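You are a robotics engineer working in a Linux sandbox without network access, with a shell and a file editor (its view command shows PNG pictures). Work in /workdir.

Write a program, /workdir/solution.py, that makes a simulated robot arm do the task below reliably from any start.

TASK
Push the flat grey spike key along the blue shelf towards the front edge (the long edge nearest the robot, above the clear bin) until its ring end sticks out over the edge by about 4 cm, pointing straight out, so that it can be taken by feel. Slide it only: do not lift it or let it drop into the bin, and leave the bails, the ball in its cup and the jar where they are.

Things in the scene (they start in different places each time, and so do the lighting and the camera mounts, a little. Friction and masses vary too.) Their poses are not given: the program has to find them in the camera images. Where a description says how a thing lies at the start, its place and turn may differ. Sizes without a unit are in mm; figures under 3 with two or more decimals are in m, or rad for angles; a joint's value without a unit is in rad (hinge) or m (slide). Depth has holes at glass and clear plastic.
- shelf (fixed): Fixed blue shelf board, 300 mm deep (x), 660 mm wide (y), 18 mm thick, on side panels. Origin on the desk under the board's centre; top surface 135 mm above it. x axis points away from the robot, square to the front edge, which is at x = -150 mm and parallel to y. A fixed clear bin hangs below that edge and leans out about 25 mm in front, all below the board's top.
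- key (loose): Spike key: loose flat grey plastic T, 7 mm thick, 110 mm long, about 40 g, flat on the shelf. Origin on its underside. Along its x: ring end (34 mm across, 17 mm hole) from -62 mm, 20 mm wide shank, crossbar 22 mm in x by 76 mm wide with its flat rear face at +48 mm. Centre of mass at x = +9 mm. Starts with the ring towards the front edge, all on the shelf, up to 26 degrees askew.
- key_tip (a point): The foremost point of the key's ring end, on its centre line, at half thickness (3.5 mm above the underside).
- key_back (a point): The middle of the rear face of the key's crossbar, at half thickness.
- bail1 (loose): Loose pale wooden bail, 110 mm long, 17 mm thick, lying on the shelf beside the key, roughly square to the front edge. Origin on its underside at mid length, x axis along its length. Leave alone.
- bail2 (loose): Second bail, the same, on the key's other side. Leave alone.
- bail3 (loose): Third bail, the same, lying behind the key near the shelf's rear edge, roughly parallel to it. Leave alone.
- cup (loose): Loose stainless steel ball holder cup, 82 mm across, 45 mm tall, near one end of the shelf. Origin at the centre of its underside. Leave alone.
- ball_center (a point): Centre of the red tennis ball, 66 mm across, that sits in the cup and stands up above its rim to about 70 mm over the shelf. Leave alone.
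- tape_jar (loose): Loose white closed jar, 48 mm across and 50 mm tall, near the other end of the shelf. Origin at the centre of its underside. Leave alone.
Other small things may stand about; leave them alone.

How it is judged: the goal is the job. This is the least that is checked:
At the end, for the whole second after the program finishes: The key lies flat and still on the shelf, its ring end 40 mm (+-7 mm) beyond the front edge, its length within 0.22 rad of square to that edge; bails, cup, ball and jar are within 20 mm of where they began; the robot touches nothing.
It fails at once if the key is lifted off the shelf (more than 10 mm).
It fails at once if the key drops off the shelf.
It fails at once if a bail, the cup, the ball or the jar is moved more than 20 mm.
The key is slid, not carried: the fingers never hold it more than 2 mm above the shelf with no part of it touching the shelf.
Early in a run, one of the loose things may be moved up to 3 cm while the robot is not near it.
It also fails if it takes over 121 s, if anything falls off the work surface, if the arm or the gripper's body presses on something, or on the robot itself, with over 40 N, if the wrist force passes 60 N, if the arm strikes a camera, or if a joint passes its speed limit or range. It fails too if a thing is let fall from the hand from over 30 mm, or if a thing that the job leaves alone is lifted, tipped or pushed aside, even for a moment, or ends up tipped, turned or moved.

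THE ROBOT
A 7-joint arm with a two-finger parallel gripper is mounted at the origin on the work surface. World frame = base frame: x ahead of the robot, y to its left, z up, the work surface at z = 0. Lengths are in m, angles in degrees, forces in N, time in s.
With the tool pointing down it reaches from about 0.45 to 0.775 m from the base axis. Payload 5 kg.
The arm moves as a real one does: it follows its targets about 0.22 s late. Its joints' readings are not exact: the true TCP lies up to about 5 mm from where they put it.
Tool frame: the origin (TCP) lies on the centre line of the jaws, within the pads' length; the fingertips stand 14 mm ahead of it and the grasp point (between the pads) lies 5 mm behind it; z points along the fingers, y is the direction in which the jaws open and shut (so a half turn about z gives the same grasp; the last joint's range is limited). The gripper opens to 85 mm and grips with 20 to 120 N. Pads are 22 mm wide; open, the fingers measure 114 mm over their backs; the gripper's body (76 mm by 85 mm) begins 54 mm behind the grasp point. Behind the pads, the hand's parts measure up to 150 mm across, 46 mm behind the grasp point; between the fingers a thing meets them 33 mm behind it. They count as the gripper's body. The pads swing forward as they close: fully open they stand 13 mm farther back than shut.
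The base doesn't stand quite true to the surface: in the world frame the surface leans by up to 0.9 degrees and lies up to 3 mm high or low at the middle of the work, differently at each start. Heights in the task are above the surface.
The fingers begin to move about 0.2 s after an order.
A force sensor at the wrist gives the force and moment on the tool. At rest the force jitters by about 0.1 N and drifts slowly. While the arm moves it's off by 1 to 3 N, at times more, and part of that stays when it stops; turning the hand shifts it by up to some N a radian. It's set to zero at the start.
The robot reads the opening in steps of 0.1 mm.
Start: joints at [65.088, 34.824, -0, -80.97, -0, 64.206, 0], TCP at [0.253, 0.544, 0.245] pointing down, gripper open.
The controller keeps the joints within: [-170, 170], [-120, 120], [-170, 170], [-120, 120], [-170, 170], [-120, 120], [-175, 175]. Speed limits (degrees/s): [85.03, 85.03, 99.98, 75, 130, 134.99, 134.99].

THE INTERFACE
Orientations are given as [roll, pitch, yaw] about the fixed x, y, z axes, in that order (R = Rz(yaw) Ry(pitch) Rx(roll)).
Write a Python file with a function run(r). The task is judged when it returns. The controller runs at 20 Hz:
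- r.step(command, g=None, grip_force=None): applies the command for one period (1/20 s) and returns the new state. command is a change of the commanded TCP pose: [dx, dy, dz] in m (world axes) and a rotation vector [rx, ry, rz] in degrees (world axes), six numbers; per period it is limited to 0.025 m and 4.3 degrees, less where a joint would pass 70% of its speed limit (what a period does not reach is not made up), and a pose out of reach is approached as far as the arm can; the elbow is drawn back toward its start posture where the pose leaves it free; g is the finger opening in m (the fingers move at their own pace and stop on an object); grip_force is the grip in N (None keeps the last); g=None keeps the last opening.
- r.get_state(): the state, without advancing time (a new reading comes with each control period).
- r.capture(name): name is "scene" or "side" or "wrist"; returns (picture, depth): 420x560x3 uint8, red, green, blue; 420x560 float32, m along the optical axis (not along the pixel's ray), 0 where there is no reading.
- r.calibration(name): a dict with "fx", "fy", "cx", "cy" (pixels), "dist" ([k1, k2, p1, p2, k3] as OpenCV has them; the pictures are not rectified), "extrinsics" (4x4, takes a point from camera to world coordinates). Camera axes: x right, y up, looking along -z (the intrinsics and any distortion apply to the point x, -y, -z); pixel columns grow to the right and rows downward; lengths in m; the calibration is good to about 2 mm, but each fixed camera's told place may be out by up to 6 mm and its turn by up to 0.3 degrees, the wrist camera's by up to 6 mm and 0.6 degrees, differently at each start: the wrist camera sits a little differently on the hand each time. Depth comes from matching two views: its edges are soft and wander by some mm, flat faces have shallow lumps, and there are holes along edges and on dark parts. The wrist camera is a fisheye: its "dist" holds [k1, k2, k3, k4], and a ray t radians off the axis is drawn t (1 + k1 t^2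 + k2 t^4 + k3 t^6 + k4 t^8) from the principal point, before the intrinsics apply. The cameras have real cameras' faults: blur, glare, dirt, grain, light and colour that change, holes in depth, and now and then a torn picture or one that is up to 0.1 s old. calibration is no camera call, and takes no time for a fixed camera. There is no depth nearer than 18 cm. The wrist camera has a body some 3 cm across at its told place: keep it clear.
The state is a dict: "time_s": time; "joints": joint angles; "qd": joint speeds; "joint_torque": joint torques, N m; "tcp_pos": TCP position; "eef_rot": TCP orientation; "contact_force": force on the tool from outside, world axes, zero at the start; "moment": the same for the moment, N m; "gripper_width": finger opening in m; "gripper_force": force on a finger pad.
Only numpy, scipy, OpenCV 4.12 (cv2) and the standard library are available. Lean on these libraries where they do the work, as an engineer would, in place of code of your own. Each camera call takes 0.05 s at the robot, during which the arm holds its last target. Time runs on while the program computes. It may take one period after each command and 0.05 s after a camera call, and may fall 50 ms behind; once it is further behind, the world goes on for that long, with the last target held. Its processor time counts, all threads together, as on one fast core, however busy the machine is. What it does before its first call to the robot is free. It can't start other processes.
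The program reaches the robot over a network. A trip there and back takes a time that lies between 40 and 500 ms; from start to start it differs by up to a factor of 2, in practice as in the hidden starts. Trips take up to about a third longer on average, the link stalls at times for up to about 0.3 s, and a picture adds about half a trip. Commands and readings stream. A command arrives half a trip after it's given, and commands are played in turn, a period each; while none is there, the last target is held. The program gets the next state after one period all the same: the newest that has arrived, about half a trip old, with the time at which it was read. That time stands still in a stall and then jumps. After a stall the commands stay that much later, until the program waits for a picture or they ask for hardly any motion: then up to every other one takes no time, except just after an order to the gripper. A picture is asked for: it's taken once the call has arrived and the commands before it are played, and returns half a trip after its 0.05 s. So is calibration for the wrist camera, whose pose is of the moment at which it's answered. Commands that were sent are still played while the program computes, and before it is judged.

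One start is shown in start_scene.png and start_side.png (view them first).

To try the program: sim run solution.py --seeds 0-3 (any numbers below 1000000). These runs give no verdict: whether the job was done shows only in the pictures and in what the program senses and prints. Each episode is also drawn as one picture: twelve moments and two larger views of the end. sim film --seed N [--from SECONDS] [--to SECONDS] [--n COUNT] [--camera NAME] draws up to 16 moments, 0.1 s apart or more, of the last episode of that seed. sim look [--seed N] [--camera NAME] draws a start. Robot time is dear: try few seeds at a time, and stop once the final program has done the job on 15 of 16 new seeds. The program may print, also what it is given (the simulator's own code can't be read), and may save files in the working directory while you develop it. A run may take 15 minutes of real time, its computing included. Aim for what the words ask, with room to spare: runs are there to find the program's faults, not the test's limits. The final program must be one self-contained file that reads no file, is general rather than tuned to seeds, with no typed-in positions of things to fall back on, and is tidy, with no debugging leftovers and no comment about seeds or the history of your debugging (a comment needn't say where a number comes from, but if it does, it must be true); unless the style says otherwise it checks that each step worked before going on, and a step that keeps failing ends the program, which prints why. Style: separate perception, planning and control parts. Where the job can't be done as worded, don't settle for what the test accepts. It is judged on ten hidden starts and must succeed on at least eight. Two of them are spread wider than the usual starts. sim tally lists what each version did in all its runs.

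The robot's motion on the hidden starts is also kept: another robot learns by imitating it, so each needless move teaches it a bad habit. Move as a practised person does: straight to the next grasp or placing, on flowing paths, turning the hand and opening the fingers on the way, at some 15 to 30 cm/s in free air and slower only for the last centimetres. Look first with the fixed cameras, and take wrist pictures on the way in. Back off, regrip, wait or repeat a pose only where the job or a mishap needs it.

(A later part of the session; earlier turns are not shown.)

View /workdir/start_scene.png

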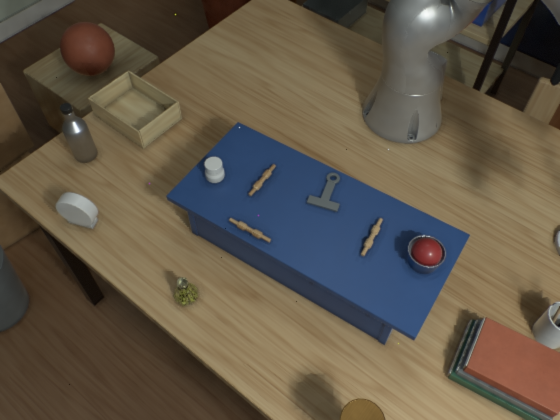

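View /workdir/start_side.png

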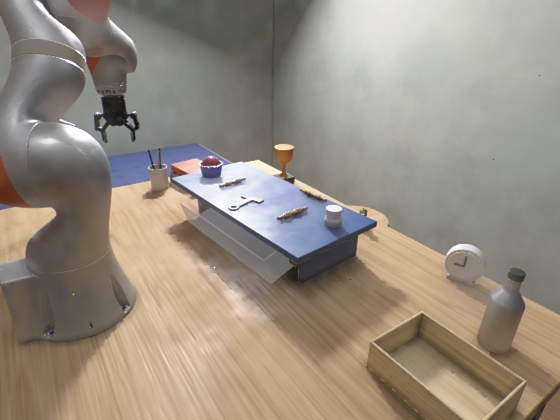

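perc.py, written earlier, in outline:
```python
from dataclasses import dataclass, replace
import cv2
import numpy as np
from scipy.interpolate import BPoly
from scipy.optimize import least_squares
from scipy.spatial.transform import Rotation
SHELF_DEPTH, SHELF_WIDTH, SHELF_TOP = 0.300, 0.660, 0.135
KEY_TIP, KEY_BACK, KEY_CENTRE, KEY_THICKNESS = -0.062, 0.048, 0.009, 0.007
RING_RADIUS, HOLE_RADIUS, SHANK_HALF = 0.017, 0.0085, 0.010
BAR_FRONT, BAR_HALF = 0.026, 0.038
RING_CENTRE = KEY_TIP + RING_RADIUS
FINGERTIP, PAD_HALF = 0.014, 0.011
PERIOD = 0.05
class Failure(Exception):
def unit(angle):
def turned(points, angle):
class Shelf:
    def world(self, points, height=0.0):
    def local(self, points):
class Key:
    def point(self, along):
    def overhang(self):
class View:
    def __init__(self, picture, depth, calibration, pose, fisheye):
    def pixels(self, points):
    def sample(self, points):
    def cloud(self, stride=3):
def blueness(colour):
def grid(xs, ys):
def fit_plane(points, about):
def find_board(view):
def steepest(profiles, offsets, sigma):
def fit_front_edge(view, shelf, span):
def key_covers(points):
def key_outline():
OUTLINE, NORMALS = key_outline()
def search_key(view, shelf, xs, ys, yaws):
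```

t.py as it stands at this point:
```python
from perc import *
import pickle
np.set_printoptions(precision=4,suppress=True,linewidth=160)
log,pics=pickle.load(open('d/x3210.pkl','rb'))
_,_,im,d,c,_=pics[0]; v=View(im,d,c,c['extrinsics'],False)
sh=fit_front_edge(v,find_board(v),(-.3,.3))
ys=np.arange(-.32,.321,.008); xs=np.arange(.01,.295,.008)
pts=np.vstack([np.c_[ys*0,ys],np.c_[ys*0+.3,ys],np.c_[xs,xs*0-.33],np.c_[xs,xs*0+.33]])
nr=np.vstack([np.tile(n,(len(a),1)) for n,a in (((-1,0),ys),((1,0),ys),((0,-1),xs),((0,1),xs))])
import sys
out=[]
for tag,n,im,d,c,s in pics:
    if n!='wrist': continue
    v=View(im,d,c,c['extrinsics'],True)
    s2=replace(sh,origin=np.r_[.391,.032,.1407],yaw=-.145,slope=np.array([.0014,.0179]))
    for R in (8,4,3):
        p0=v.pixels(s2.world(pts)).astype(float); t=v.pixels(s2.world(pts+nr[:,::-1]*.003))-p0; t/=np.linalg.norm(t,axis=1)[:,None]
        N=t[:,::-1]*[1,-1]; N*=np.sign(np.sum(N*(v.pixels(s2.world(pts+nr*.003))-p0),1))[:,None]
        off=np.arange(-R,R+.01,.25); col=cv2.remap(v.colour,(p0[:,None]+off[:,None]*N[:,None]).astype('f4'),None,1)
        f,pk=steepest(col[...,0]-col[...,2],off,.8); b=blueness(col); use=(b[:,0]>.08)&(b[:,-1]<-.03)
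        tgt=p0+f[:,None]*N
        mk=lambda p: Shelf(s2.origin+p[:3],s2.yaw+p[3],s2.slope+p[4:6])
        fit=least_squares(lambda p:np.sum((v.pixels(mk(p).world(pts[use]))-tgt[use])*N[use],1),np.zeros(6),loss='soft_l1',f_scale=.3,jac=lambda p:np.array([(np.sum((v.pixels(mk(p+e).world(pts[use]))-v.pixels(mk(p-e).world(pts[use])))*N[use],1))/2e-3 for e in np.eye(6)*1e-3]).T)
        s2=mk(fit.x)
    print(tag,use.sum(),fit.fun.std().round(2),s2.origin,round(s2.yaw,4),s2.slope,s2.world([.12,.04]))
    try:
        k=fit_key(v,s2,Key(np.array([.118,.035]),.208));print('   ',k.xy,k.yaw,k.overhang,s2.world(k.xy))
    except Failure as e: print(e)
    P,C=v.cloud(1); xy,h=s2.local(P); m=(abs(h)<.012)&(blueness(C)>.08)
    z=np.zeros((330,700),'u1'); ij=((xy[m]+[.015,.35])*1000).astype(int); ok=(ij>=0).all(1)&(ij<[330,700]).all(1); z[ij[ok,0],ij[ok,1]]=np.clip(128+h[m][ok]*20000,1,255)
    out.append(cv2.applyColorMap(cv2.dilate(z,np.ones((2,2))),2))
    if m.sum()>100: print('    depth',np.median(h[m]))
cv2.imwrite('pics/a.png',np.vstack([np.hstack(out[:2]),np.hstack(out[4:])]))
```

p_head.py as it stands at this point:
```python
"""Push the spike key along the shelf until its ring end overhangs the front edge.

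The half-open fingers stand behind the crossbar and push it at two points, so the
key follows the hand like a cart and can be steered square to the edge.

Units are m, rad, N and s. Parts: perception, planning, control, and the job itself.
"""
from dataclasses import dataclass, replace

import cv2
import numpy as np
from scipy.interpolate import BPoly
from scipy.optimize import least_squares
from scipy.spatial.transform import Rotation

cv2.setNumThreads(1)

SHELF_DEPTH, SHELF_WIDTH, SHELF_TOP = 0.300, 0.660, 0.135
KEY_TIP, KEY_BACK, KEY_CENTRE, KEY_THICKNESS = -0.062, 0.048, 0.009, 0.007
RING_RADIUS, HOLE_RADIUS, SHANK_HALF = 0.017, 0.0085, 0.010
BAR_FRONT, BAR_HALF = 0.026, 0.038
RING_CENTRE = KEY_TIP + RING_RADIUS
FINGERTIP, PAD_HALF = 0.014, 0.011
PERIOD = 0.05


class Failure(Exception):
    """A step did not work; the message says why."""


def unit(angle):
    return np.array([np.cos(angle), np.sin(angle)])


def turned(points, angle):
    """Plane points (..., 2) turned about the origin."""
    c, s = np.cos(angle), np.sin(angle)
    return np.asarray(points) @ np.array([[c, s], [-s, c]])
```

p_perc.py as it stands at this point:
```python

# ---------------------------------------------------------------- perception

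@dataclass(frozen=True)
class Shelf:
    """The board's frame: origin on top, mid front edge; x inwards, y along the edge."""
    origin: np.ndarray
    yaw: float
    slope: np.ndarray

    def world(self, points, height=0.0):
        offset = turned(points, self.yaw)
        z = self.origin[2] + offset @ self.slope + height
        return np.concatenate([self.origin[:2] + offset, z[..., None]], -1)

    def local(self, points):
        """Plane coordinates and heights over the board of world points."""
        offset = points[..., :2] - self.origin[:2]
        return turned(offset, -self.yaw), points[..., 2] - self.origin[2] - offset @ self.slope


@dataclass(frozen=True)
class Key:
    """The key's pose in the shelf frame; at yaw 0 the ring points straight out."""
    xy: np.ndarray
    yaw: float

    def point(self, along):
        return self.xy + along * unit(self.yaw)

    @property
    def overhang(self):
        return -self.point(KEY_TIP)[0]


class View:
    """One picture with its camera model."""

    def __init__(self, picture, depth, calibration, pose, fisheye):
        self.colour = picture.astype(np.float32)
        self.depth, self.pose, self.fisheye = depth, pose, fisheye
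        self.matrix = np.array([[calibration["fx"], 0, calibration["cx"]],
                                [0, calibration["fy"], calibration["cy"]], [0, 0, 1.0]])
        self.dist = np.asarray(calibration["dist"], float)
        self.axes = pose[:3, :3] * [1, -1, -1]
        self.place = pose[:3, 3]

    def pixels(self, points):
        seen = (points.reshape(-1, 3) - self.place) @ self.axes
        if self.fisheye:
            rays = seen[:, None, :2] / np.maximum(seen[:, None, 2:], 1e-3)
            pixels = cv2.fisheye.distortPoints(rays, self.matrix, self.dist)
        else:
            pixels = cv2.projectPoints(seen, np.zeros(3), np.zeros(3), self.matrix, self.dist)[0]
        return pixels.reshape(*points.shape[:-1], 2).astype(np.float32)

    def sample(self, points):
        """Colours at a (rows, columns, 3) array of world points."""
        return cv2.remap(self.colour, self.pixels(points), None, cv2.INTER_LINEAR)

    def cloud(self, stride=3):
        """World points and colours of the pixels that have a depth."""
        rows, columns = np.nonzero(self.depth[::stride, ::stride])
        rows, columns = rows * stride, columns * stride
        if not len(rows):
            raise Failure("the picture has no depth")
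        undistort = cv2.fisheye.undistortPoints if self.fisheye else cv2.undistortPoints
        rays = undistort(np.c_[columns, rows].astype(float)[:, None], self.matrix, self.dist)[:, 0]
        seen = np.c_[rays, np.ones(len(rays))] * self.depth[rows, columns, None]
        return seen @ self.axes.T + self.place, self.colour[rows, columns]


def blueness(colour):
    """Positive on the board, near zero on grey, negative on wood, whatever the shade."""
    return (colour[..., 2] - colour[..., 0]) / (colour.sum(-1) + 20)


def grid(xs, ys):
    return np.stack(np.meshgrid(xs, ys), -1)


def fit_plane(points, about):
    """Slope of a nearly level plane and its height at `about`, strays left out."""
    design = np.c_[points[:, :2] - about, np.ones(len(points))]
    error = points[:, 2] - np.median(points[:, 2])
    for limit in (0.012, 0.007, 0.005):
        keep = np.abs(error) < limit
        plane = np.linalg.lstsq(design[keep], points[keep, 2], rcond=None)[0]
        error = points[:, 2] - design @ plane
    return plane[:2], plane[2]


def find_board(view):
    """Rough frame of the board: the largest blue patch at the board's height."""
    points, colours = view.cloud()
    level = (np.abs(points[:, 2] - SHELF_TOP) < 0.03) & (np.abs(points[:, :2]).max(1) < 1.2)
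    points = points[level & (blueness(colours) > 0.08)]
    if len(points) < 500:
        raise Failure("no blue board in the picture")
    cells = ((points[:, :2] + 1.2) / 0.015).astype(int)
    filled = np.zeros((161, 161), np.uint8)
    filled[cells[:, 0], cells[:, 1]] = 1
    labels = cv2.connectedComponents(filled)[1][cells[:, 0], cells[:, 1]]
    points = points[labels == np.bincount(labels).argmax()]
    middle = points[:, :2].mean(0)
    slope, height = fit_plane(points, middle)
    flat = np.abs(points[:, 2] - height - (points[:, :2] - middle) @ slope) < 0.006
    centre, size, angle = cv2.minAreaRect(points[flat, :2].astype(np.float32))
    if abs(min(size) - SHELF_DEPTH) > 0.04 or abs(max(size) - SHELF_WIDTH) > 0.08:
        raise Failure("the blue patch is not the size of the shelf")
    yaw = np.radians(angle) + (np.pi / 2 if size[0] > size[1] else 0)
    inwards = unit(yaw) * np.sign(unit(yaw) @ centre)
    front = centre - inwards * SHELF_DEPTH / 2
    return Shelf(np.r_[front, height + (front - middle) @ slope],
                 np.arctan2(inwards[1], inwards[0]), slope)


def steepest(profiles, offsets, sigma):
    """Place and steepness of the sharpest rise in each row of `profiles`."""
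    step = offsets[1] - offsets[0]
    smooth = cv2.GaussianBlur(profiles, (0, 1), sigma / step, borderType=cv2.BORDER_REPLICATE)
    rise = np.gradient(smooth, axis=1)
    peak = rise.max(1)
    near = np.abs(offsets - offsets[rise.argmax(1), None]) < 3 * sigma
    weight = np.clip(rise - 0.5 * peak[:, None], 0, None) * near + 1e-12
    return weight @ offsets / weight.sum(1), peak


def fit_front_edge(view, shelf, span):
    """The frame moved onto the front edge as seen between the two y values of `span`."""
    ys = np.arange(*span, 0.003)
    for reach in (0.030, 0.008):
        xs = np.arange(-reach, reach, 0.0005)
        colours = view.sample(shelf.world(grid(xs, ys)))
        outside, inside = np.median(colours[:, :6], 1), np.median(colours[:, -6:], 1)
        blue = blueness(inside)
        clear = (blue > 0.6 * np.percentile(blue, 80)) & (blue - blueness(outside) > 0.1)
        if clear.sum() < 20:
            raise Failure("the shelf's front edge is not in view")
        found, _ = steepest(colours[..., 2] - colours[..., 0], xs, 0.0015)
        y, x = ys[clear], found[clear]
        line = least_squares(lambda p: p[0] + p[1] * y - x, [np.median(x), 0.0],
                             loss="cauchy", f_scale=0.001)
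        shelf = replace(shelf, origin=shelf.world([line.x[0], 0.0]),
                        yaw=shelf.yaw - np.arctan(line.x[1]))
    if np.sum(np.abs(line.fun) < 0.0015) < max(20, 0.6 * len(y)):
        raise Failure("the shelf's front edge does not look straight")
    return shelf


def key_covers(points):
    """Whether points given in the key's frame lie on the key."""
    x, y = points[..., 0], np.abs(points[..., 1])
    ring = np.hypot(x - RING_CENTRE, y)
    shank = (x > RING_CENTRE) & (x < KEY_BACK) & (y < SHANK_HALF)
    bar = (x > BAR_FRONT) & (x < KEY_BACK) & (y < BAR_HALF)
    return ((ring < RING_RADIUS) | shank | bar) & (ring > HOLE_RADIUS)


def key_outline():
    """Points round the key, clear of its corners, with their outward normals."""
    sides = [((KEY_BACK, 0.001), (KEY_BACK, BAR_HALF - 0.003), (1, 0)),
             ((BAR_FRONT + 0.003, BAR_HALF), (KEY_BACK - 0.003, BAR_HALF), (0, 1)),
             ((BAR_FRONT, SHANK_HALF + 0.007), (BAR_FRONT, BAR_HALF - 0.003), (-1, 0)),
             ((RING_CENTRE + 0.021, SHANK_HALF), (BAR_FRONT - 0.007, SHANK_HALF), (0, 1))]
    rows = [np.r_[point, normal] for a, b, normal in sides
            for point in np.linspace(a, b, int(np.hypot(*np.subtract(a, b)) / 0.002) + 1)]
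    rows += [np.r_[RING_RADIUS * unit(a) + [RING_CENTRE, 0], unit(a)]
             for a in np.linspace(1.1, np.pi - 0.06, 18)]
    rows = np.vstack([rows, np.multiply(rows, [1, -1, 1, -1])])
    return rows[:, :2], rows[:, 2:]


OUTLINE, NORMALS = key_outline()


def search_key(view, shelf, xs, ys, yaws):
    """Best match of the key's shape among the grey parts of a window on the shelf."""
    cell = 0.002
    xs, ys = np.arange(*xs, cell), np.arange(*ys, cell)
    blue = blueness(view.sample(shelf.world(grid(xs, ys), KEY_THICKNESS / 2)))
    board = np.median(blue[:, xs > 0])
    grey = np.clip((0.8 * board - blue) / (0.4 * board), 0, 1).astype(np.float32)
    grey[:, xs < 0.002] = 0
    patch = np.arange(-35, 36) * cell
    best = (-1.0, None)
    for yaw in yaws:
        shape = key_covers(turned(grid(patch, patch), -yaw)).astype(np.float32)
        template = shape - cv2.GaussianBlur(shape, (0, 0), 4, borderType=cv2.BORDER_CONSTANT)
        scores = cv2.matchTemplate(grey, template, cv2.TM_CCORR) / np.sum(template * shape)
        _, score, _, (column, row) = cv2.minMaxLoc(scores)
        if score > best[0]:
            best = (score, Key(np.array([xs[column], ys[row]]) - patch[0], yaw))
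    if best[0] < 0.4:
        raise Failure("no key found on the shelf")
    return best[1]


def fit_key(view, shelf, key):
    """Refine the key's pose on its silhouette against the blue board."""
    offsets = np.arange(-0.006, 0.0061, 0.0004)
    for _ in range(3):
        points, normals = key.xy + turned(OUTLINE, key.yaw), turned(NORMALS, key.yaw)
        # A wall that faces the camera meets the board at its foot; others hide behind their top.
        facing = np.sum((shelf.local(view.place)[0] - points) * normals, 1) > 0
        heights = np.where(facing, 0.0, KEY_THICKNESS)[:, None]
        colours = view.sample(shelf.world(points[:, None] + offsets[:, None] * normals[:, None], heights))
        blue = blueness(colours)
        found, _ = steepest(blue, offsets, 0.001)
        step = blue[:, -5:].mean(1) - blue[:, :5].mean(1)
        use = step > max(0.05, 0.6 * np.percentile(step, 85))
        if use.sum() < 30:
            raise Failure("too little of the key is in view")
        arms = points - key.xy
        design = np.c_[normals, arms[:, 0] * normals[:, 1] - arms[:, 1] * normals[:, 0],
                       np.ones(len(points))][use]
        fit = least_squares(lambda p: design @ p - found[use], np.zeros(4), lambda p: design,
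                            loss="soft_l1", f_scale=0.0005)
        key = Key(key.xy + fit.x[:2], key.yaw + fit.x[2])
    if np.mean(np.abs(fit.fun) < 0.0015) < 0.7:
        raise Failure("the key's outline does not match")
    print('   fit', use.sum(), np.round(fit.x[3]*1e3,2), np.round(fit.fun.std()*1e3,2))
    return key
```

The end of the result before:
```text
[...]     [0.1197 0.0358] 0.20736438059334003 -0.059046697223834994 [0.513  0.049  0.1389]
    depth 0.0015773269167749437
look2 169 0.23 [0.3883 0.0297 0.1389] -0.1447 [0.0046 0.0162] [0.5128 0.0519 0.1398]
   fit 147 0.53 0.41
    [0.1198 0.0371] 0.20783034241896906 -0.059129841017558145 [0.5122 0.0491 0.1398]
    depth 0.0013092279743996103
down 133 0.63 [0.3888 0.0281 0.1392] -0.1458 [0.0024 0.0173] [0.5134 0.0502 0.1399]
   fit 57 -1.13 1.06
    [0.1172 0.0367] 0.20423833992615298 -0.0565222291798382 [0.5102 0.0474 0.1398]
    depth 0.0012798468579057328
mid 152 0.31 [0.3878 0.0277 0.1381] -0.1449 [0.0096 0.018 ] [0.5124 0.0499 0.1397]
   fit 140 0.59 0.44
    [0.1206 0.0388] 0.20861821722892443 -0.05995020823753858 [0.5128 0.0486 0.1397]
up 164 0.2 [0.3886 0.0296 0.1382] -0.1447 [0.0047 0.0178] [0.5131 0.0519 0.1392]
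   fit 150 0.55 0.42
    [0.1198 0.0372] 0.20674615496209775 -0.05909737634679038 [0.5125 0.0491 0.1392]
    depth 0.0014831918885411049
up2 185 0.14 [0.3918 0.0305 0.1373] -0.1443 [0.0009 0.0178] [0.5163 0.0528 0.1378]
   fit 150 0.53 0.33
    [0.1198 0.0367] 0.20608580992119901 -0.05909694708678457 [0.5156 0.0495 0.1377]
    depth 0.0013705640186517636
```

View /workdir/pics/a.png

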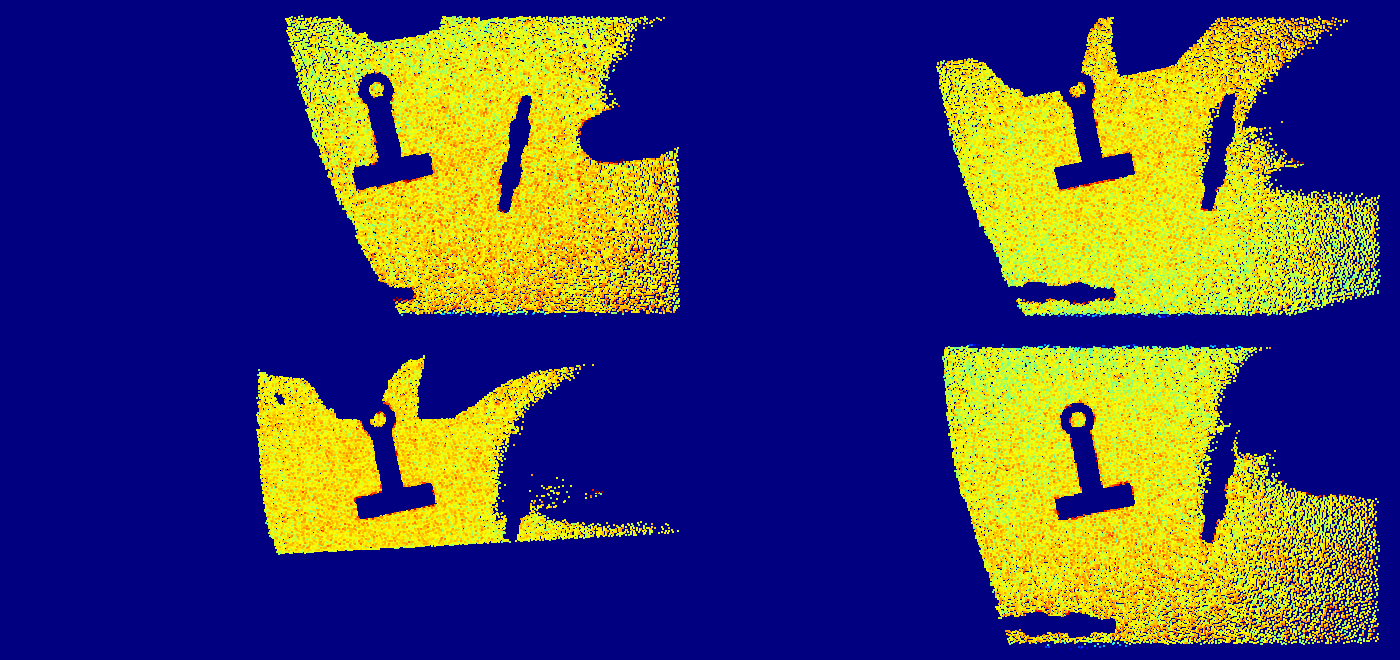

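```bash
cd /workdir; sed -i 's/^    v=View(im,d,c,c\[.extrinsics.\],True)$/    T=np.eye(4);T[:3,:3]=Rotation.from_euler("xyz",s["eef_rot"],degrees=True).as_matrix();T[:3,3]=s["tcp_pos"]; he=np.linalg.inv(T)@c["extrinsics"]; print(he[:3,3]); HE=globals().get("HE",he) if tag!="look" else he\n    v=View(im,d,c,T@HE,True)/' t.py; python3 t.py | grep -v fit;  sed 's/f,pk=steepest(col\[...,0\]-col\[...,2\],off,.8)/lin=(col\/255)**2.2; f,pk=steepest(lin[...,0]-lin[...,2]*0,off,.8)/' t.py > t2.py; echo; python3 t2.py| grep -v fit
cat > t3.py <<'E'
from perc import *
import pickle
np.set_printoptions(precision=1,suppress=True,linewidth=160)
log,pics=pickle.load(open('d/x3210.pkl','rb'))
tag,n,im,d,c,s=pics[6-1]
print(tag,n)
T=np.eye(4);T[:3,:3]=Rotation.from_euler("xyz",s["eef_rot"],degrees=True).as_matrix();T[:3,3]=s["tcp_pos"]; he=np.linalg.inv(T)@c["extrinsics"]; print(he.round(5).tolist())
v=View(im,d,c,he,True)
def at(u,w,x):
    r=np.r_[cv2.fisheye.undistortPoints(np.array([[[u,w]]],float),v.matrix,v.dist)[0,0],1]@v.axes.T
    return (v.place+r*(x-v.place[0])/r[0])*1000
for nm,x,L in [('tip',.011,[(243,242.5),(251,242.5),(310.5,242),(319,242)]),('tipfar',-.011,[(253,262),(309,262)]),('outer',.0135,[(190,270.5),(145,313),(372,267),(420,307)]),('round',.0135,[(202,265.5),(362,263.5)]),('body',.030,[(255,296),(282,298),(315,295)]),('hole',.0195,[(228,311),(198,329),(346,311),(370,326)])]:
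    print(nm,[at(u,w,x) for u,w in L])
E
python3 t3.py
```

```text
[ 0.0767 -0.0015 -0.1291]
look 196 0.12 [0.3894 0.0307 0.1387] -0.1438 [-0.0011  0.0172] [0.5138 0.0531 0.139 ]
    [0.1197 0.0358] 0.20736438059334003 -0.059046697223834994 [0.513  0.049  0.1389]
    depth 0.0015773269167749437
[ 0.0767 -0.0015 -0.1293]
look2 170 0.23 [0.3884 0.0294 0.1387] -0.1436 [0.0046 0.0163] [0.5129 0.0518 0.1396]
    [0.1198 0.0371] 0.20781829897564083 -0.059133017057348684 [0.5122 0.049  0.1395]
    depth 0.0013029628129859008
[ 0.0769 -0.001  -0.1289]
down 132 0.58 [0.3887 0.0283 0.1394] -0.1448 [0.0024 0.0172] [0.5132 0.0506 0.1401]
    [0.1172 0.0367] 0.2043612019792648 -0.05649833191317275 [0.5099 0.0477 0.14  ]
    depth 0.001334211726021026
[ 0.0773 -0.001  -0.1291]
mid 153 0.31 [0.3874 0.0281 0.1381] -0.1439 [0.0095 0.018 ] [0.5119 0.0504 0.1397]
    [0.1206 0.0388] 0.20862094822945607 -0.05995200743872573 [0.5123 0.0492 0.1397]
[ 0.0769 -0.001  -0.1285]
up 164 0.2 [0.3885 0.0299 0.1388] -0.1437 [0.0045 0.0178] [0.5129 0.0523 0.1398]
    [0.1198 0.0372] 0.2067520370008523 -0.059095832068266296 [0.5123 0.0496 0.1397]
    depth 0.0014819948113047614
[ 0.0794 -0.001  -0.1269]
up2 185 0.14 [0.3891 0.0311 0.1395] -0.1434 [0.0006 0.0177] [0.5136 0.0536 0.14  ]
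    [0.1198 0.0367] 0.20609618562303728 -0.05910249033951325 [0.5129 0.0503 0.1399]
    depth 0.0013736301673420701

[ 0.0767 -0.0015 -0.1291]
look 196 0.17 [0.3892 0.0302 0.1389] -0.1444 [0.0011 0.0167] [0.5137 0.0525 0.1394]
    [0.1198 0.0365] 0.20838043678383325 -0.05910862710931759 [0.513  0.0491 0.1393]
    depth 0.0011176075487361846
[ 0.0767 -0.0015 -0.1293]
look2 168 0.16 [0.3887 0.0293 0.1392] -0.1439 [0.0034 0.0159] [0.5132 0.0517 0.1399]
    [0.1195 0.0372] 0.2079982222832754 -0.05886419930501081 [0.5123 0.049  0.1399]
    depth 0.0010259851251452254
[ 0.0769 -0.001  -0.1289]
down 133 0.53 [0.3888 0.0271 0.1395] -0.1448 [0.0022 0.0178] [0.5133 0.0494 0.1402]
    [0.1171 0.0379] 0.20396312186568474 -0.05633877519942659 [0.5101 0.0477 0.1402]
    depth 0.0010852510885833236
[ 0.0773 -0.001  -0.1291]
mid 156 0.48 [0.388  0.0288 0.1386] -0.1442 [0.0076 0.0173] [0.5125 0.0511 0.1399]
    [0.1202 0.038 ] 0.20917196844689756 -0.05955809334919508 [0.5124 0.0491 0.1399]
[ 0.0769 -0.001  -0.1285]
up 164 0.19 [0.3886 0.0298 0.1391] -0.1439 [0.0047 0.017 ] [0.513  0.0522 0.14  ]
    [0.1197 0.0373] 0.20702063571456422 -0.059020912785213736 [0.5124 0.0496 0.14  ]
    depth 0.0012249340685646169
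[ 0.0794 -0.001  -0.1269]
up2 186 0.2 [0.3891 0.0312 0.1395] -0.1436 [0.0024 0.0159] [0.5136 0.0537 0.1402]
    [0.1198 0.0366] 0.20630060563277358 -0.05911624653575267 [0.5129 0.0503 0.1401]
    depth 0.0012033082079716565
mid wrist
[[0.00018, 0.9541, 0.29948, 0.07725], [1.0, -0.00038, 0.00063, -0.00096], [0.00072, 0.29948, -0.9541, -0.12909], [0.0, 0.0, 0.0, 1.0]]
tip [array([ 11. , -27.9,  -0.2]), array([ 11. , -21.7,   0.1]), array([11. , 24.1,  0.9]), array([11. , 30.8,  0.6])]
tipfar [array([-11. , -21.8,   2.7]), array([-11. ,  24.7,   2.4])]
outer [array([ 13.5, -51.7, -48.2]), array([ 13.5, -59.9, -90.6]), array([ 13.5,  55.3, -44.9]), array([ 13.5,  65.3, -88.7])]
round [array([ 13.5, -46.3, -41.3]), array([ 13.5,  50.4, -39.6])]
body [array([ 30. ,  -8.8, -82.7]), array([ 30. ,   0.4, -83.5]), array([ 30. ,  11.7, -82.5])]
hole [array([ 19.5, -19.9, -83. ]), array([ 19.5, -28.8, -95.2]), array([ 19.5,  25. , -84.2]), array([ 19.5,  31.8, -94.9])]
```

```bash
cd /workdir; cat > t3.py <<'E'
from perc import *
import pickle
np.set_printoptions(precision=1,suppress=True,linewidth=160)
log,pics=pickle.load(open('d/x3210.pkl','rb'))
tag,n,im,d,c,s=pics[5]
T=np.eye(4);T[:3,:3]=Rotation.from_euler("xyz",s["eef_rot"],degrees=True).as_matrix();T[:3,3]=s["tcp_pos"]; he=np.linalg.inv(T)@c["extrinsics"]
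he[:3,:3]=Rotation.from_euler('z',0.5,degrees=True).as_matrix()@he[:3,:3]
he[:3,3]+=[.005,-.0006,.001]
v=View(im,d,c,he,True)
def at(u,w,x):
    r=np.r_[cv2.fisheye.undistortPoints(np.array([[[u,w]]],float),v.matrix,v.dist)[0,0],1]@v.axes.T
    return (v.place+r*(x-v.place[0])/r[0])*1000
for nm,x,L in [('tip',.011,[(244,242.5),(250,242.5),(311.5,242),(318,242)]),('tipfar',-.011,[(253,262),(309,262)]),('back',.0075,[(233,252),(229,261),(331,251),(335.5,260)]),('outer',.0135,[(188,272),(148,309),(374,268.5),(417,304.5)]),('round',.0135,[(199,265.7),(205,265.7),(359,263.8),(365,263.8)]),('body',.030,[(256,296),(279,298),(287,298),(313,295)]),('hole',.030,[(225,313),(199,328),(348,312),(369,325)]),('hole2',.000,[(214,298),(198,320),(352,301),(370,320)])]:
    print(nm,[at(u,w,x) for u,w in L])
E
python3 t3.py
```

```text
tip [array([ 11. , -30.5,  11. ]), array([ 11. , -25.4,  11.2]), array([11. , 25.5, 11.2]), array([11. , 31. , 10.8])]
tipfar [array([-11. , -24.4,  11.4]), array([-11. ,  24.7,  10.5])]
back [array([  7.5, -37.7,  -1. ]), array([  7.5, -37.5, -15.8]), array([ 7.5, 39.7, -0.9]), array([  7.5,  39.3, -15.9])]
outer [array([ 13.5, -57.9, -42.2]), array([ 13.5, -66.1, -82.7]), array([ 13.5,  58.6, -40.1]), array([ 13.5,  68. , -82.3])]
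round [array([ 13.5, -53.4, -33.3]), array([ 13.5, -49.3, -32.8]), array([ 13.5,  50.6, -32.3]), array([ 13.5,  54.9, -33.1])]
body [array([ 30. , -10.3, -76.7]), array([ 30. ,  -1.7, -77.7]), array([ 30. ,   1.3, -77.8]), array([ 30. ,  11.2, -76.6])]
hole [array([ 30. , -20.1, -87.5]), array([ 30. , -27.1, -96.8]), array([ 30. ,  22. , -88.3]), array([ 30. ,  27.3, -96.7])]
hole2 [array([  0. , -40.2, -51.8]), array([  0. , -44.1, -72.8]), array([  0. ,  40.6, -56.3]), array([  0. ,  45.8, -75.1])]
```

```bash
cd /workdir; cat > p_head.py <<'E'
"""Push the spike key along the shelf until its ring end overhangs the front edge.

The half-open fingers stand behind the crossbar and push it at two points, so the
key follows the hand like a cart and can be steered square to the edge. The
fingertips skim the board without touching it: one wrist picture shows the board,
the key and the hand itself, which fixes all three relative to each other.

Units are m, rad, N and s. Parts: perception, planning, control, and the job.
"""
from dataclasses import dataclass, replace

import cv2
import numpy as np
from scipy.interpolate import BPoly
from scipy.optimize import least_squares
from scipy.spatial.transform import Rotation

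cv2.setNumThreads(1)

SHELF_DEPTH, SHELF_WIDTH, SHELF_TOP = 0.300, 0.660, 0.135

# The key, along and across its own x axis.
KEY_TIP, KEY_CENTRE, KEY_BACK, KEY_THICKNESS = -0.062, 0.009, 0.048, 0.007
RING_RADIUS, HOLE_RADIUS, SHANK_HALF = 0.017, 0.0085, 0.010
RING_CENTRE = KEY_TIP + RING_RADIUS
BAR_FRONT, BAR_HALF = 0.026, 0.038

# The hand at the opening used for pushing.
OPENING = 0.048
FINGERTIP = 0.01135     # ahead of the TCP
PAD_HALF = 0.011        # half a pad's width
FINGER_BACK = 0.040     # from the centre line to a finger's back

OVERHANG = 0.040
OVERHANG_TOLERANCE, SKEW_TOLERANCE = 0.004, 0.12
PERIOD = 0.05


class Failure(Exception):
    """A step did not work; the message says why."""


def unit(angle):
    return np.stack([np.cos(angle), np.sin(angle)], -1)


def turned(points, angle):
    """Plane points (..., 2) turned about the origin."""
    c, s = np.cos(angle), np.sin(angle)
    return np.asarray(points) @ np.array([[c, s], [-s, c]])


def grid(xs, ys):
    return np.stack(np.meshgrid(xs, ys), -1)


def transform(rotation, translation):
    pose = np.eye(4)
    pose[:3, :3], pose[:3, 3] = rotation.as_matrix(), translation
    return pose


@dataclass(frozen=True)
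class Shelf:
    """The board's frame: origin on top, mid front edge; x inwards, y along the edge."""
    origin: np.ndarray
    yaw: float
    slope: np.ndarray

    def world(self, points, height=0.0):
        offset = turned(points, self.yaw)
        z = self.origin[2] + offset @ self.slope + height
        return np.concatenate([self.origin[:2] + offset, z[..., None]], -1)

    def local(self, points):
        """Plane coordinates of world points, and their heights over the board."""
        offset = points[..., :2] - self.origin[:2]
        return turned(offset, -self.yaw), points[..., 2] - self.origin[2] - offset @ self.slope


@dataclass(frozen=True)
class Key:
    """The key's pose in the shelf frame; at yaw 0 the ring points straight out."""
    xy: np.ndarray
    yaw: float

    def point(self, along):
        return self.xy + along * unit(self.yaw)

    def local(self, points):
        return turned(points - self.xy, -self.yaw)

    @property
    def overhang(self):
        return -self.point(KEY_TIP)[0]


def on_key(points, margin=0.0):
    """Whether points given in the key's frame lie on it, or within `margin` of it."""
    x, y = points[..., 0], np.abs(points[..., 1])
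    ring = np.hypot(x - RING_CENTRE, y)
    shank = (x > RING_CENTRE) & (x < KEY_BACK) & (y < SHANK_HALF + margin)
    bar = (x > BAR_FRONT - margin) & (x < KEY_BACK + margin) & (y < BAR_HALF + margin)
    return ((ring < RING_RADIUS + margin) | shank | bar) & (ring > HOLE_RADIUS - margin)

E
cat > p_perc.py <<'E'

# ---------------------------------------------------------------- perception

@dataclass(frozen=True)
class View:
    """One picture with its camera model."""
    colour: np.ndarray
    depth: np.ndarray
    lens: dict
    pose: np.ndarray
    fisheye: bool

    @property
    def model(self):
        lens = self.lens
        matrix = np.array([[lens["fx"], 0, lens["cx"]], [0, lens["fy"], lens["cy"]], [0, 0, 1.0]])
        return matrix, np.asarray(lens["dist"], float)

    @property
    def axes(self):
        """The camera's axes as OpenCV has them."""
        return self.pose[:3, :3] * [1, -1, -1]

    def pixels(self, points):
        seen = (points.reshape(-1, 3) - self.pose[:3, 3]) @ self.axes
        if self.fisheye:
            rays = seen[:, None, :2] / np.maximum(seen[:, None, 2:], 1e-3)
            pixels = cv2.fisheye.distortPoints(rays, *self.model)
        else:
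            pixels = cv2.projectPoints(seen, np.zeros(3), np.zeros(3), *self.model)[0]
        return pixels.reshape(*points.shape[:-1], 2)

    def at(self, pixels):
        """Colours at a (rows, columns, 2) array of pixel positions."""
        return cv2.remap(self.colour, pixels.astype(np.float32), None, cv2.INTER_LINEAR)

    def cloud(self, stride=3):
        """World points and colours of the pixels that have a depth."""
        rows, columns = np.multiply(np.nonzero(self.depth[::stride, ::stride]), stride)
        if not len(rows):
            raise Failure("the picture has no depth")
        undistort = cv2.fisheye.undistortPoints if self.fisheye else cv2.undistortPoints
        rays = undistort(np.c_[columns, rows].astype(float)[:, None], *self.model)[:, 0]
        seen = np.c_[rays, np.ones(len(rays))] * self.depth[rows, columns, None]
        return seen @ self.axes.T + self.pose[:3, 3], self.colour[rows, columns]


def blueness(colour):
    """Positive on the board, near zero on grey, negative on wood, whatever the shade."""
    return (colour[..., 2] - colour[..., 0]) / (colour.sum(-1) + 20)


def fit_plane(points, about):
    """Slope of a nearly level plane and its height at `about`, strays left out."""
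    design = np.c_[points[:, :2] - about, np.ones(len(points))]
    error = points[:, 2] - np.median(points[:, 2])
    for limit in (0.012, 0.007, 0.005):
        keep = np.abs(error) < limit
        plane = np.linalg.lstsq(design[keep], points[keep, 2], rcond=None)[0]
        error = points[:, 2] - design @ plane
    return plane[:2], plane[2]


def edge_points(edges, counts):
    """Evenly spaced points on (start, end) edges, and a short step along the edge at each."""
    points = np.vstack([np.linspace(start, end, n) for (start, end), n in zip(edges, counts)])
    steps = np.repeat(edges[:, 1] - edges[:, 0], counts, axis=0)
    return points, 0.001 * steps / np.linalg.norm(steps, axis=1, keepdims=True)


def with_mirror_image(edges):
    """Edges and their mirror images in y, with the same sense of rotation."""
    mirrored = edges[:, ::-1].copy()
    mirrored[..., 1] *= -1
    return np.concatenate([edges, mirrored])


class Outline:
    """A model outline as drawn into a picture, linearised in its parameters.

    `draw(p)` gives the pixels of the outline's points and of a step further along,
    going round the thing clockwise in the picture.
    """

    def __init__(self, draw, p):
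        self.pixels, ahead = draw(p)
        along = (ahead - self.pixels) / np.linalg.norm(ahead - self.pixels, axis=1, keepdims=True)
        self.normals = along[:, ::-1] * [1, -1]
        self.jacobian = np.stack([np.sum((draw(p + step)[0] - self.pixels) * self.normals, 1) / 1e-5
                                  for step in 1e-5 * np.eye(len(p))], 1)

    def profiles(self, view, offsets):
        """Colours across the outline, from inside to outside."""
        return view.at(self.pixels[:, None] + offsets[:, None] * self.normals[:, None])


def steepest(profiles, offsets, sigma=0.8):
    """Place of the sharpest rise in each row of `profiles`."""
    smooth = cv2.GaussianBlur(profiles, (0, 1), sigma / (offsets[1] - offsets[0]),
                              borderType=cv2.BORDER_REPLICATE)
    rise = np.gradient(smooth, axis=1)
    near = np.abs(offsets - offsets[rise.argmax(1), None]) < 3 * sigma
    weight = np.clip(rise - 0.5 * rise.max(1, keepdims=True), 0, None) * near + 1e-12
    return weight @ offsets / weight.sum(1)


def align(view, draw, start, spread, rising, clear, reaches, name):
    """Parameters that lay an outline on the picture's edges.

    `spread` is each parameter's expected distance from zero, `rising(colours)` grows
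    outwards across the edge, and `clear(inside, outside)` picks the points where the
    edge shows. A common offset along the normals takes up the bias from blur.
    """
    p = np.array(start, float)
    scale = np.r_[spread, 0.3]
    for reach in reaches:
        outline = Outline(draw, p)
        offsets = np.arange(-reach, reach + 0.1, 0.25)
        colours = outline.profiles(view, offsets)
        use = clear(colours[:, :4].mean(1), colours[:, -4:].mean(1))
        if use.mean() < 0.3:
            raise Failure(f"too little of the {name} shows")
        found = steepest(rising(colours[use]), offsets)
        design = np.c_[outline.jacobian[use], np.ones(len(found))] * scale
        design = np.vstack([design, 0.2 * np.eye(len(scale))])
        wanted = np.r_[found, -0.2 * np.r_[p, 0] / scale]
        fit = least_squares(lambda x: design @ x - wanted, np.zeros(len(scale)), lambda x: design,
                            loss="soft_l1" if reach == reaches[0] else "cauchy", f_scale=0.4, ftol=1e-4)
        p += (fit.x * scale)[:-1]
    misfit = np.abs(fit.fun[:len(found)])
    print('     align', name, use.sum(), len(use), np.round([np.mean(misfit < 1), np.median(misfit), fit.x[-1] * .3], 2))  # DEV
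    if np.mean(misfit < 1.0) < 0.65:
        raise Failure(f"the {name} does not match its outline")
    return p


# One half of the hand's silhouette at OPENING as the wrist camera sees it (tool frame, mm).
HAND_EDGES = with_mirror_image(0.001 * np.array([
    [[30.0, 21.5, -88.0], [30.0, 27.0, -96.7]],     # shoulder of the body
    [[30.0, 2.0, -77.7], [30.0, 10.5, -76.7]],      # palm
    [[-9.0, 24.0, 11.35], [8.0, 24.0, 11.35]],      # end of the pad
    [[11.0, 26.0, 11.35], [11.0, 30.0, 11.35]],     # fingertip
    [[7.5, 38.6, -2.0], [7.5, 38.4, -14.0]],        # back of the finger
    [[13.5, 50.0, -32.6], [13.5, 54.0, -33.2]],     # knuckle
    [[13.5, 58.2, -41.0], [13.5, 67.0, -82.5]],     # outer link
]))
HAND_COUNTS = [8, 10, 10, 6, 6, 5, 20] * 2


def find_mount(view, told):
    """The wrist camera's true pose in the tool frame, from where it sees the hand."""
    points, steps = edge_points(HAND_EDGES, HAND_COUNTS)

    def mount(p):
        return transform(Rotation.from_rotvec(p[3:]) * Rotation.from_matrix(told[:3, :3]), told[:3, 3] + p[:3])

    def draw(p):
        return replace(view, pose=mount(p)).pixels(np.stack([points, points + steps]))

    # Rough search over the camera's place for the most contrast along the outline.
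    outline = Outline(draw, np.zeros(6))
    offsets = np.arange(-32, 32.1, 0.5)
    light = np.log(outline.profiles(view, offsets).sum(-1) + 30)
    contrast = np.clip(np.roll(light, -4, 1) - np.roll(light, 4, 1), -0.5, 0.5)
    shifts = np.mgrid[-8:9, -8:9, -8:9].reshape(3, -1).T * 0.001
    columns = np.clip(np.rint(2 * shifts @ outline.jacobian[:, :3].T).astype(int), -60, 60) + 64
    shift = shifts[contrast[np.arange(len(points)), columns].sum(1).argmax()]

    p = align(view, draw, np.r_[shift, 0, 0, 0], [0.004] * 3 + [0.006] * 3,
              lambda colours: colours.sum(-1),
              lambda inside, outside: outside.sum(-1) > 1.4 * inside.sum(-1) + 15,
              (4, 3, 3), "hand")
    print('     mount', np.round(p[:3] * 1e3, 1), np.round(np.degrees(p[3:]), 2))  # DEV
    if np.linalg.norm(p[:3]) > 0.012:
        raise Failure("the hand is not where the wrist camera should see it")
    return mount(p)


def find_board(view):
    """Rough frame of the board: the largest blue patch at the board's height."""
    points, colours = view.cloud()
    level = (np.abs(points[:, 2] - SHELF_TOP) < 0.03) & (np.abs(points[:, :2]).max(1) < 1.2)
    points = points[level & (blueness(colours) > 0.05)]
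    if len(points) < 500:
        raise Failure("no blue board in the picture")
    cells = tuple(((points[:, :2] + 1.2) / 0.015).astype(int).T)
    filled = np.zeros((161, 161), np.uint8)
    filled[cells] = 1
    labels = cv2.connectedComponents(filled)[1][cells]
    points = points[labels == np.bincount(labels).argmax()]
    middle = points[:, :2].mean(0)
    slope, height = fit_plane(points, middle)
    flat = np.abs(points[:, 2] - height - (points[:, :2] - middle) @ slope) < 0.006
    centre, size, angle = cv2.minAreaRect(points[flat, :2].astype(np.float32))
    if abs(min(size) - SHELF_DEPTH) > 0.04 or abs(max(size) - SHELF_WIDTH) > 0.08:
        raise Failure("the blue patch is not the size of the shelf")
    yaw = np.radians(angle) + (np.pi / 2 if size[0] > size[1] else 0)
    inwards = unit(yaw) * np.sign(unit(yaw) @ centre)
    front = centre - inwards * SHELF_DEPTH / 2
    return Shelf(np.r_[front, height + (front - middle) @ slope], np.arctan2(*inwards[::-1]), slope)


def level_board(view, shelf):
    """The frame set onto the plane that the depth picture shows."""
    points, colours = view.cloud()
    xy, height = shelf.local(points)
    inner = (np.abs(xy - [SHELF_DEPTH / 2, 0]) < [0.13, 0.25]).all(1)
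    points = points[inner & (np.abs(height) < 0.03) & (blueness(colours) > 0.05)]
    if len(points) < 300:
        raise Failure("too little depth on the board")
    slope, height = fit_plane(points, shelf.origin[:2])
    return Shelf(np.r_[shelf.origin[:2], height], shelf.yaw, slope)


def fit_board(view, shelf, free=1.0):
    """Refine the board's frame on its four edges, seen from above."""
    end, side = SHELF_WIDTH / 2, SHELF_WIDTH / 2 - 0.01
    edges = np.array([[[0, -side], [0, side]], [[0.01, end], [SHELF_DEPTH - 0.01, end]],
                      [[SHELF_DEPTH, side], [SHELF_DEPTH, -side]], [[SHELF_DEPTH - 0.01, -end], [0.01, -end]]])
    points, steps = edge_points(edges, [100, 30, 80, 30])

    def moved(p):
        return Shelf(shelf.origin + p[:3], shelf.yaw + p[3], shelf.slope + p[4:])

    def clear(inside, outside):
        return (blueness(inside) > 0.06) & (blueness(outside) < -0.02)

    return moved(align(view, lambda p: view.pixels(moved(p).world(np.stack([points, points + steps]))),
                       np.zeros(6), [0.02, 0.02, 0.002 * free, 0.03, 0.004 * free, 0.004 * free],
                       lambda colours: colours[..., 0] - colours[..., 2], clear, (18, 5, 3), "board"))


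def search_key(view, shelf):
    """Best match of the key's shape among the parts of the board that are not blue."""
    cell = 0.0025
    xs, ys = np.arange(-0.07, SHELF_DEPTH, cell), np.arange(-0.27, 0.27, cell)
    blue = blueness(view.at(view.pixels(shelf.world(grid(xs, ys), KEY_THICKNESS / 2))))
    board = cv2.morphologyEx(cv2.GaussianBlur(blue, (0, 0), 1), cv2.MORPH_CLOSE, np.ones((19, 19)))
    grey = np.clip((0.85 * board - blue) / (0.4 * np.maximum(board, 0.05)), 0, 1)
    grey[blue < -0.6 * np.median(board)] = 0
    grey[:, xs < 0.003] = 0
    patch = np.arange(-28, 29) * cell
    best = (0.0, None)
    for yaw in np.radians(np.arange(-48, 49, 6)):
        shape = on_key(turned(grid(patch, patch), -yaw)).astype(np.float32)
        template = shape - cv2.GaussianBlur(shape, (0, 0), 3, borderType=cv2.BORDER_CONSTANT)
        scores = cv2.matchTemplate(grey, template, cv2.TM_CCORR) / np.sum(template * shape)
        _, score, _, (column, row) = cv2.minMaxLoc(scores)
        if score > best[0]:
            best = (score, Key(np.array([xs[column], ys[row]]) - patch[0], yaw))
    print('     search', round(best[0], 2))  # DEV
    if best[0] < 0.4:
        raise Failure("no key found on the shelf")
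    return best[1]


def fit_key(view, shelf, key):
    """Refine the key's pose on its silhouette against the blue board."""
    ring = RING_RADIUS * unit(np.linspace(np.pi, 1.1, 15)) + [RING_CENTRE, 0]
    edges = with_mirror_image(np.concatenate([np.stack([ring[:-1], ring[1:]], 1), [
        [[RING_CENTRE + 0.021, SHANK_HALF], [BAR_FRONT - 0.007, SHANK_HALF]],
        [[BAR_FRONT, SHANK_HALF + 0.007], [BAR_FRONT, BAR_HALF - 0.003]],
        [[BAR_FRONT + 0.003, BAR_HALF], [KEY_BACK - 0.003, BAR_HALF]],
        [[KEY_BACK, BAR_HALF - 0.003], [KEY_BACK, 0.001]]]]))
    points, steps = edge_points(edges, ([1] * 14 + [22, 10, 8, 18]) * 2)
    on_board = (key.xy + turned(points, key.yaw))[:, 0] > 0.006
    points, steps = points[on_board], steps[on_board]
    if len(points) < 40:
        raise Failure("the key is not on the board")
    # A wall that faces the camera ends at its foot; the others hide behind their top.
    camera = key.local(shelf.local(view.pose[:3, 3])[0])
    facing = np.sum((camera - points) * turned(steps, np.pi / 2), 1) > 0
    heights = np.where(facing, 0.0, KEY_THICKNESS)

    def draw(p):
        flat = key.xy + p[:2] + turned(np.stack([points, points + steps]), key.yaw + p[2])
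        return view.pixels(shelf.world(flat, heights))

    def clear(inside, outside):
        step = blueness(outside) - blueness(inside)
        return step > max(0.03, 0.4 * np.percentile(step, 85))

    p = align(view, draw, np.zeros(3), [0.02, 0.02, 0.3], blueness, clear, (5, 3, 3), "key")
    return Key(key.xy + p[:2], key.yaw + p[2])


def find_obstacles(view, shelf, key):
    """Shelf-frame points of the other things on the board: wooden, or taller than the key."""
    cell = 0.003
    cells = grid(np.arange(0.01, SHELF_DEPTH - 0.005, cell), np.arange(-0.32, 0.32, cell))
    colours = view.at(view.pixels(shelf.world(cells, 0.008)))
    light = colours.sum(-1)
    wood = (blueness(colours) < -0.06) & (light > 0.7 * np.median(light))
    wood &= ~on_key(key.local(cells), 0.006)
    _, labels, stats, _ = cv2.connectedComponentsWithStats(wood.astype(np.uint8))
    wood &= stats[labels, cv2.CC_STAT_AREA] * cell ** 2 > 4e-4
    return cells[wood]


@dataclass(frozen=True)
class Scene:
    shelf: Shelf
    key: Key
    obstacles: np.ndarray = None


def see_from_afar(view):
    """The rough layout, from the fixed camera."""
    shelf = find_board(view)
    return Scene(shelf, search_key(view, shelf))


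def see_from_hand(view, tool, told_mount, rough_shelf):
    """The exact layout relative to the fingers, from the wrist camera."""
    view = replace(view, pose=tool @ find_mount(view, told_mount))
    shelf = fit_board(view, level_board(view, rough_shelf))
    key = fit_key(view, shelf, search_key(view, shelf))
    return Scene(shelf, key, find_obstacles(view, shelf, key))

E
cat p_head.py p_perc.py > perc.py; cat > t.py <<'E'
from perc import *
import pickle,time
np.set_printoptions(precision=4,suppress=True,linewidth=160)
log,pics=pickle.load(open('d/x3210.pkl','rb'))
_,_,im,d,c,_=pics[0]; t=time.process_time(); sc=see_from_afar(View(im.astype('f4'),d,c,c['extrinsics'],False)); print(sc,time.process_time()-t)
tool=lambda s: transform(Rotation.from_euler('xyz',s['eef_rot'],degrees=True),s['tcp_pos'])
told=np.linalg.inv(tool(pics[3][5]))@pics[3][4]['extrinsics']
for tag,n,im,d,c,s in pics:
    if n!='wrist': continue
    print(tag);t=time.process_time()
    try: e=see_from_hand(View(im.astype('f4'),d,c,None,True),tool(s),told,sc.shelf); print(e.shelf,e.key,e.key.overhang,e.shelf.world(e.key.point(.08)),len(e.obstacles),time.process_time()-t)
    except Failure as e: print(e)
E
python3 t.py
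```

```text
     search 0.68
Scene(shelf=Shelf(origin=array([0.384 , 0.0351, 0.1441]), yaw=np.float64(-0.14781156576990473), slope=array([-0.004 ,  0.0133])), key=Key(xy=array([0.12 , 0.035]), yaw=np.float64(0.20943951023931956)), obstacles=None) 0.1269261180000001
look
     align hand 127 130 [ 1.    0.25 -0.07]
     mount [ 4.2 -0.8  0.4] [-0.11  0.52  0.78]
     align board 209 240 [ 1.    0.06 -0.54]
     search 0.77
     align key 144 144 [1.   0.12 0.2 ]
Shelf(origin=array([0.3948, 0.033 , 0.1389]), yaw=np.float64(-0.15824951253289624), slope=array([0.0088, 0.0152])) Key(xy=array([0.1196, 0.0366]), yaw=np.float64(0.21021578009518624)) -0.05900736676013767 [0.5987 0.0545 0.141 ] 733 0.5279944080000001
look2
     align hand 130 130 [ 0.99  0.27 -0.1 ]
     mount [ 4.2 -0.5  0.6] [-0.06  0.5   0.88]
     align board 178 240 [ 1.    0.08 -0.66]
     search 0.8
     align key 144 144 [1.   0.24 0.23]
Shelf(origin=array([0.3948, 0.033 , 0.1388]), yaw=np.float64(-0.15981093343687658), slope=array([0.0115, 0.0153])) Key(xy=array([0.1197, 0.0369]), yaw=np.float64(0.2072030620690885)) -0.05904068866393555 [0.5988 0.0542 0.1414] 638 0.4793867760000001
down
     align hand 111 130 [ 0.97  0.24 -0.41]
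     mount [ 4.1 -0.9  0.5] [-0.07  0.64  0.62]
too little depth on the board
mid
     align hand 116 130 [ 0.98  0.32 -0.45]
     mount [ 4.9 -0.9  0.5] [-0.17  0.21  0.77]
too little depth on the board
up
     align hand 126 130 [ 0.98  0.26 -0.31]
     mount [ 4.5 -0.9  0.5] [-0.13  0.33  0.74]
     align board 173 240 [ 0.99  0.07 -0.67]
     search 0.8
     align key 144 144 [0.99 0.24 0.34]
Shelf(origin=array([0.3943, 0.0316, 0.1392]), yaw=np.float64(-0.15753572062427523), slope=array([0.0094, 0.014 ])) Key(xy=array([0.1198, 0.037 ]), yaw=np.float64(0.20764091915510638)) -0.059112091560984445 [0.5983 0.0534 0.1414] 714 0.5315786870000001
up2
     align hand 130 130 [ 0.98  0.24 -0.11]
     mount [ 4.4 -0.9  0.2] [-0.13  0.53  0.78]
     align board 197 240 [ 1.    0.07 -0.45]
     search 0.81
     align key 144 144 [1.   0.22 0.25]
Shelf(origin=array([0.3954, 0.0319, 0.1393]), yaw=np.float64(-0.15808872167216492), slope=array([0.0117, 0.0129])) Key(xy=array([0.1198, 0.0366]), yaw=np.float64(0.20622162964165947)) -0.05912476635076526 [0.5994 0.053  0.142 ] 859 0.4792185309999999
```

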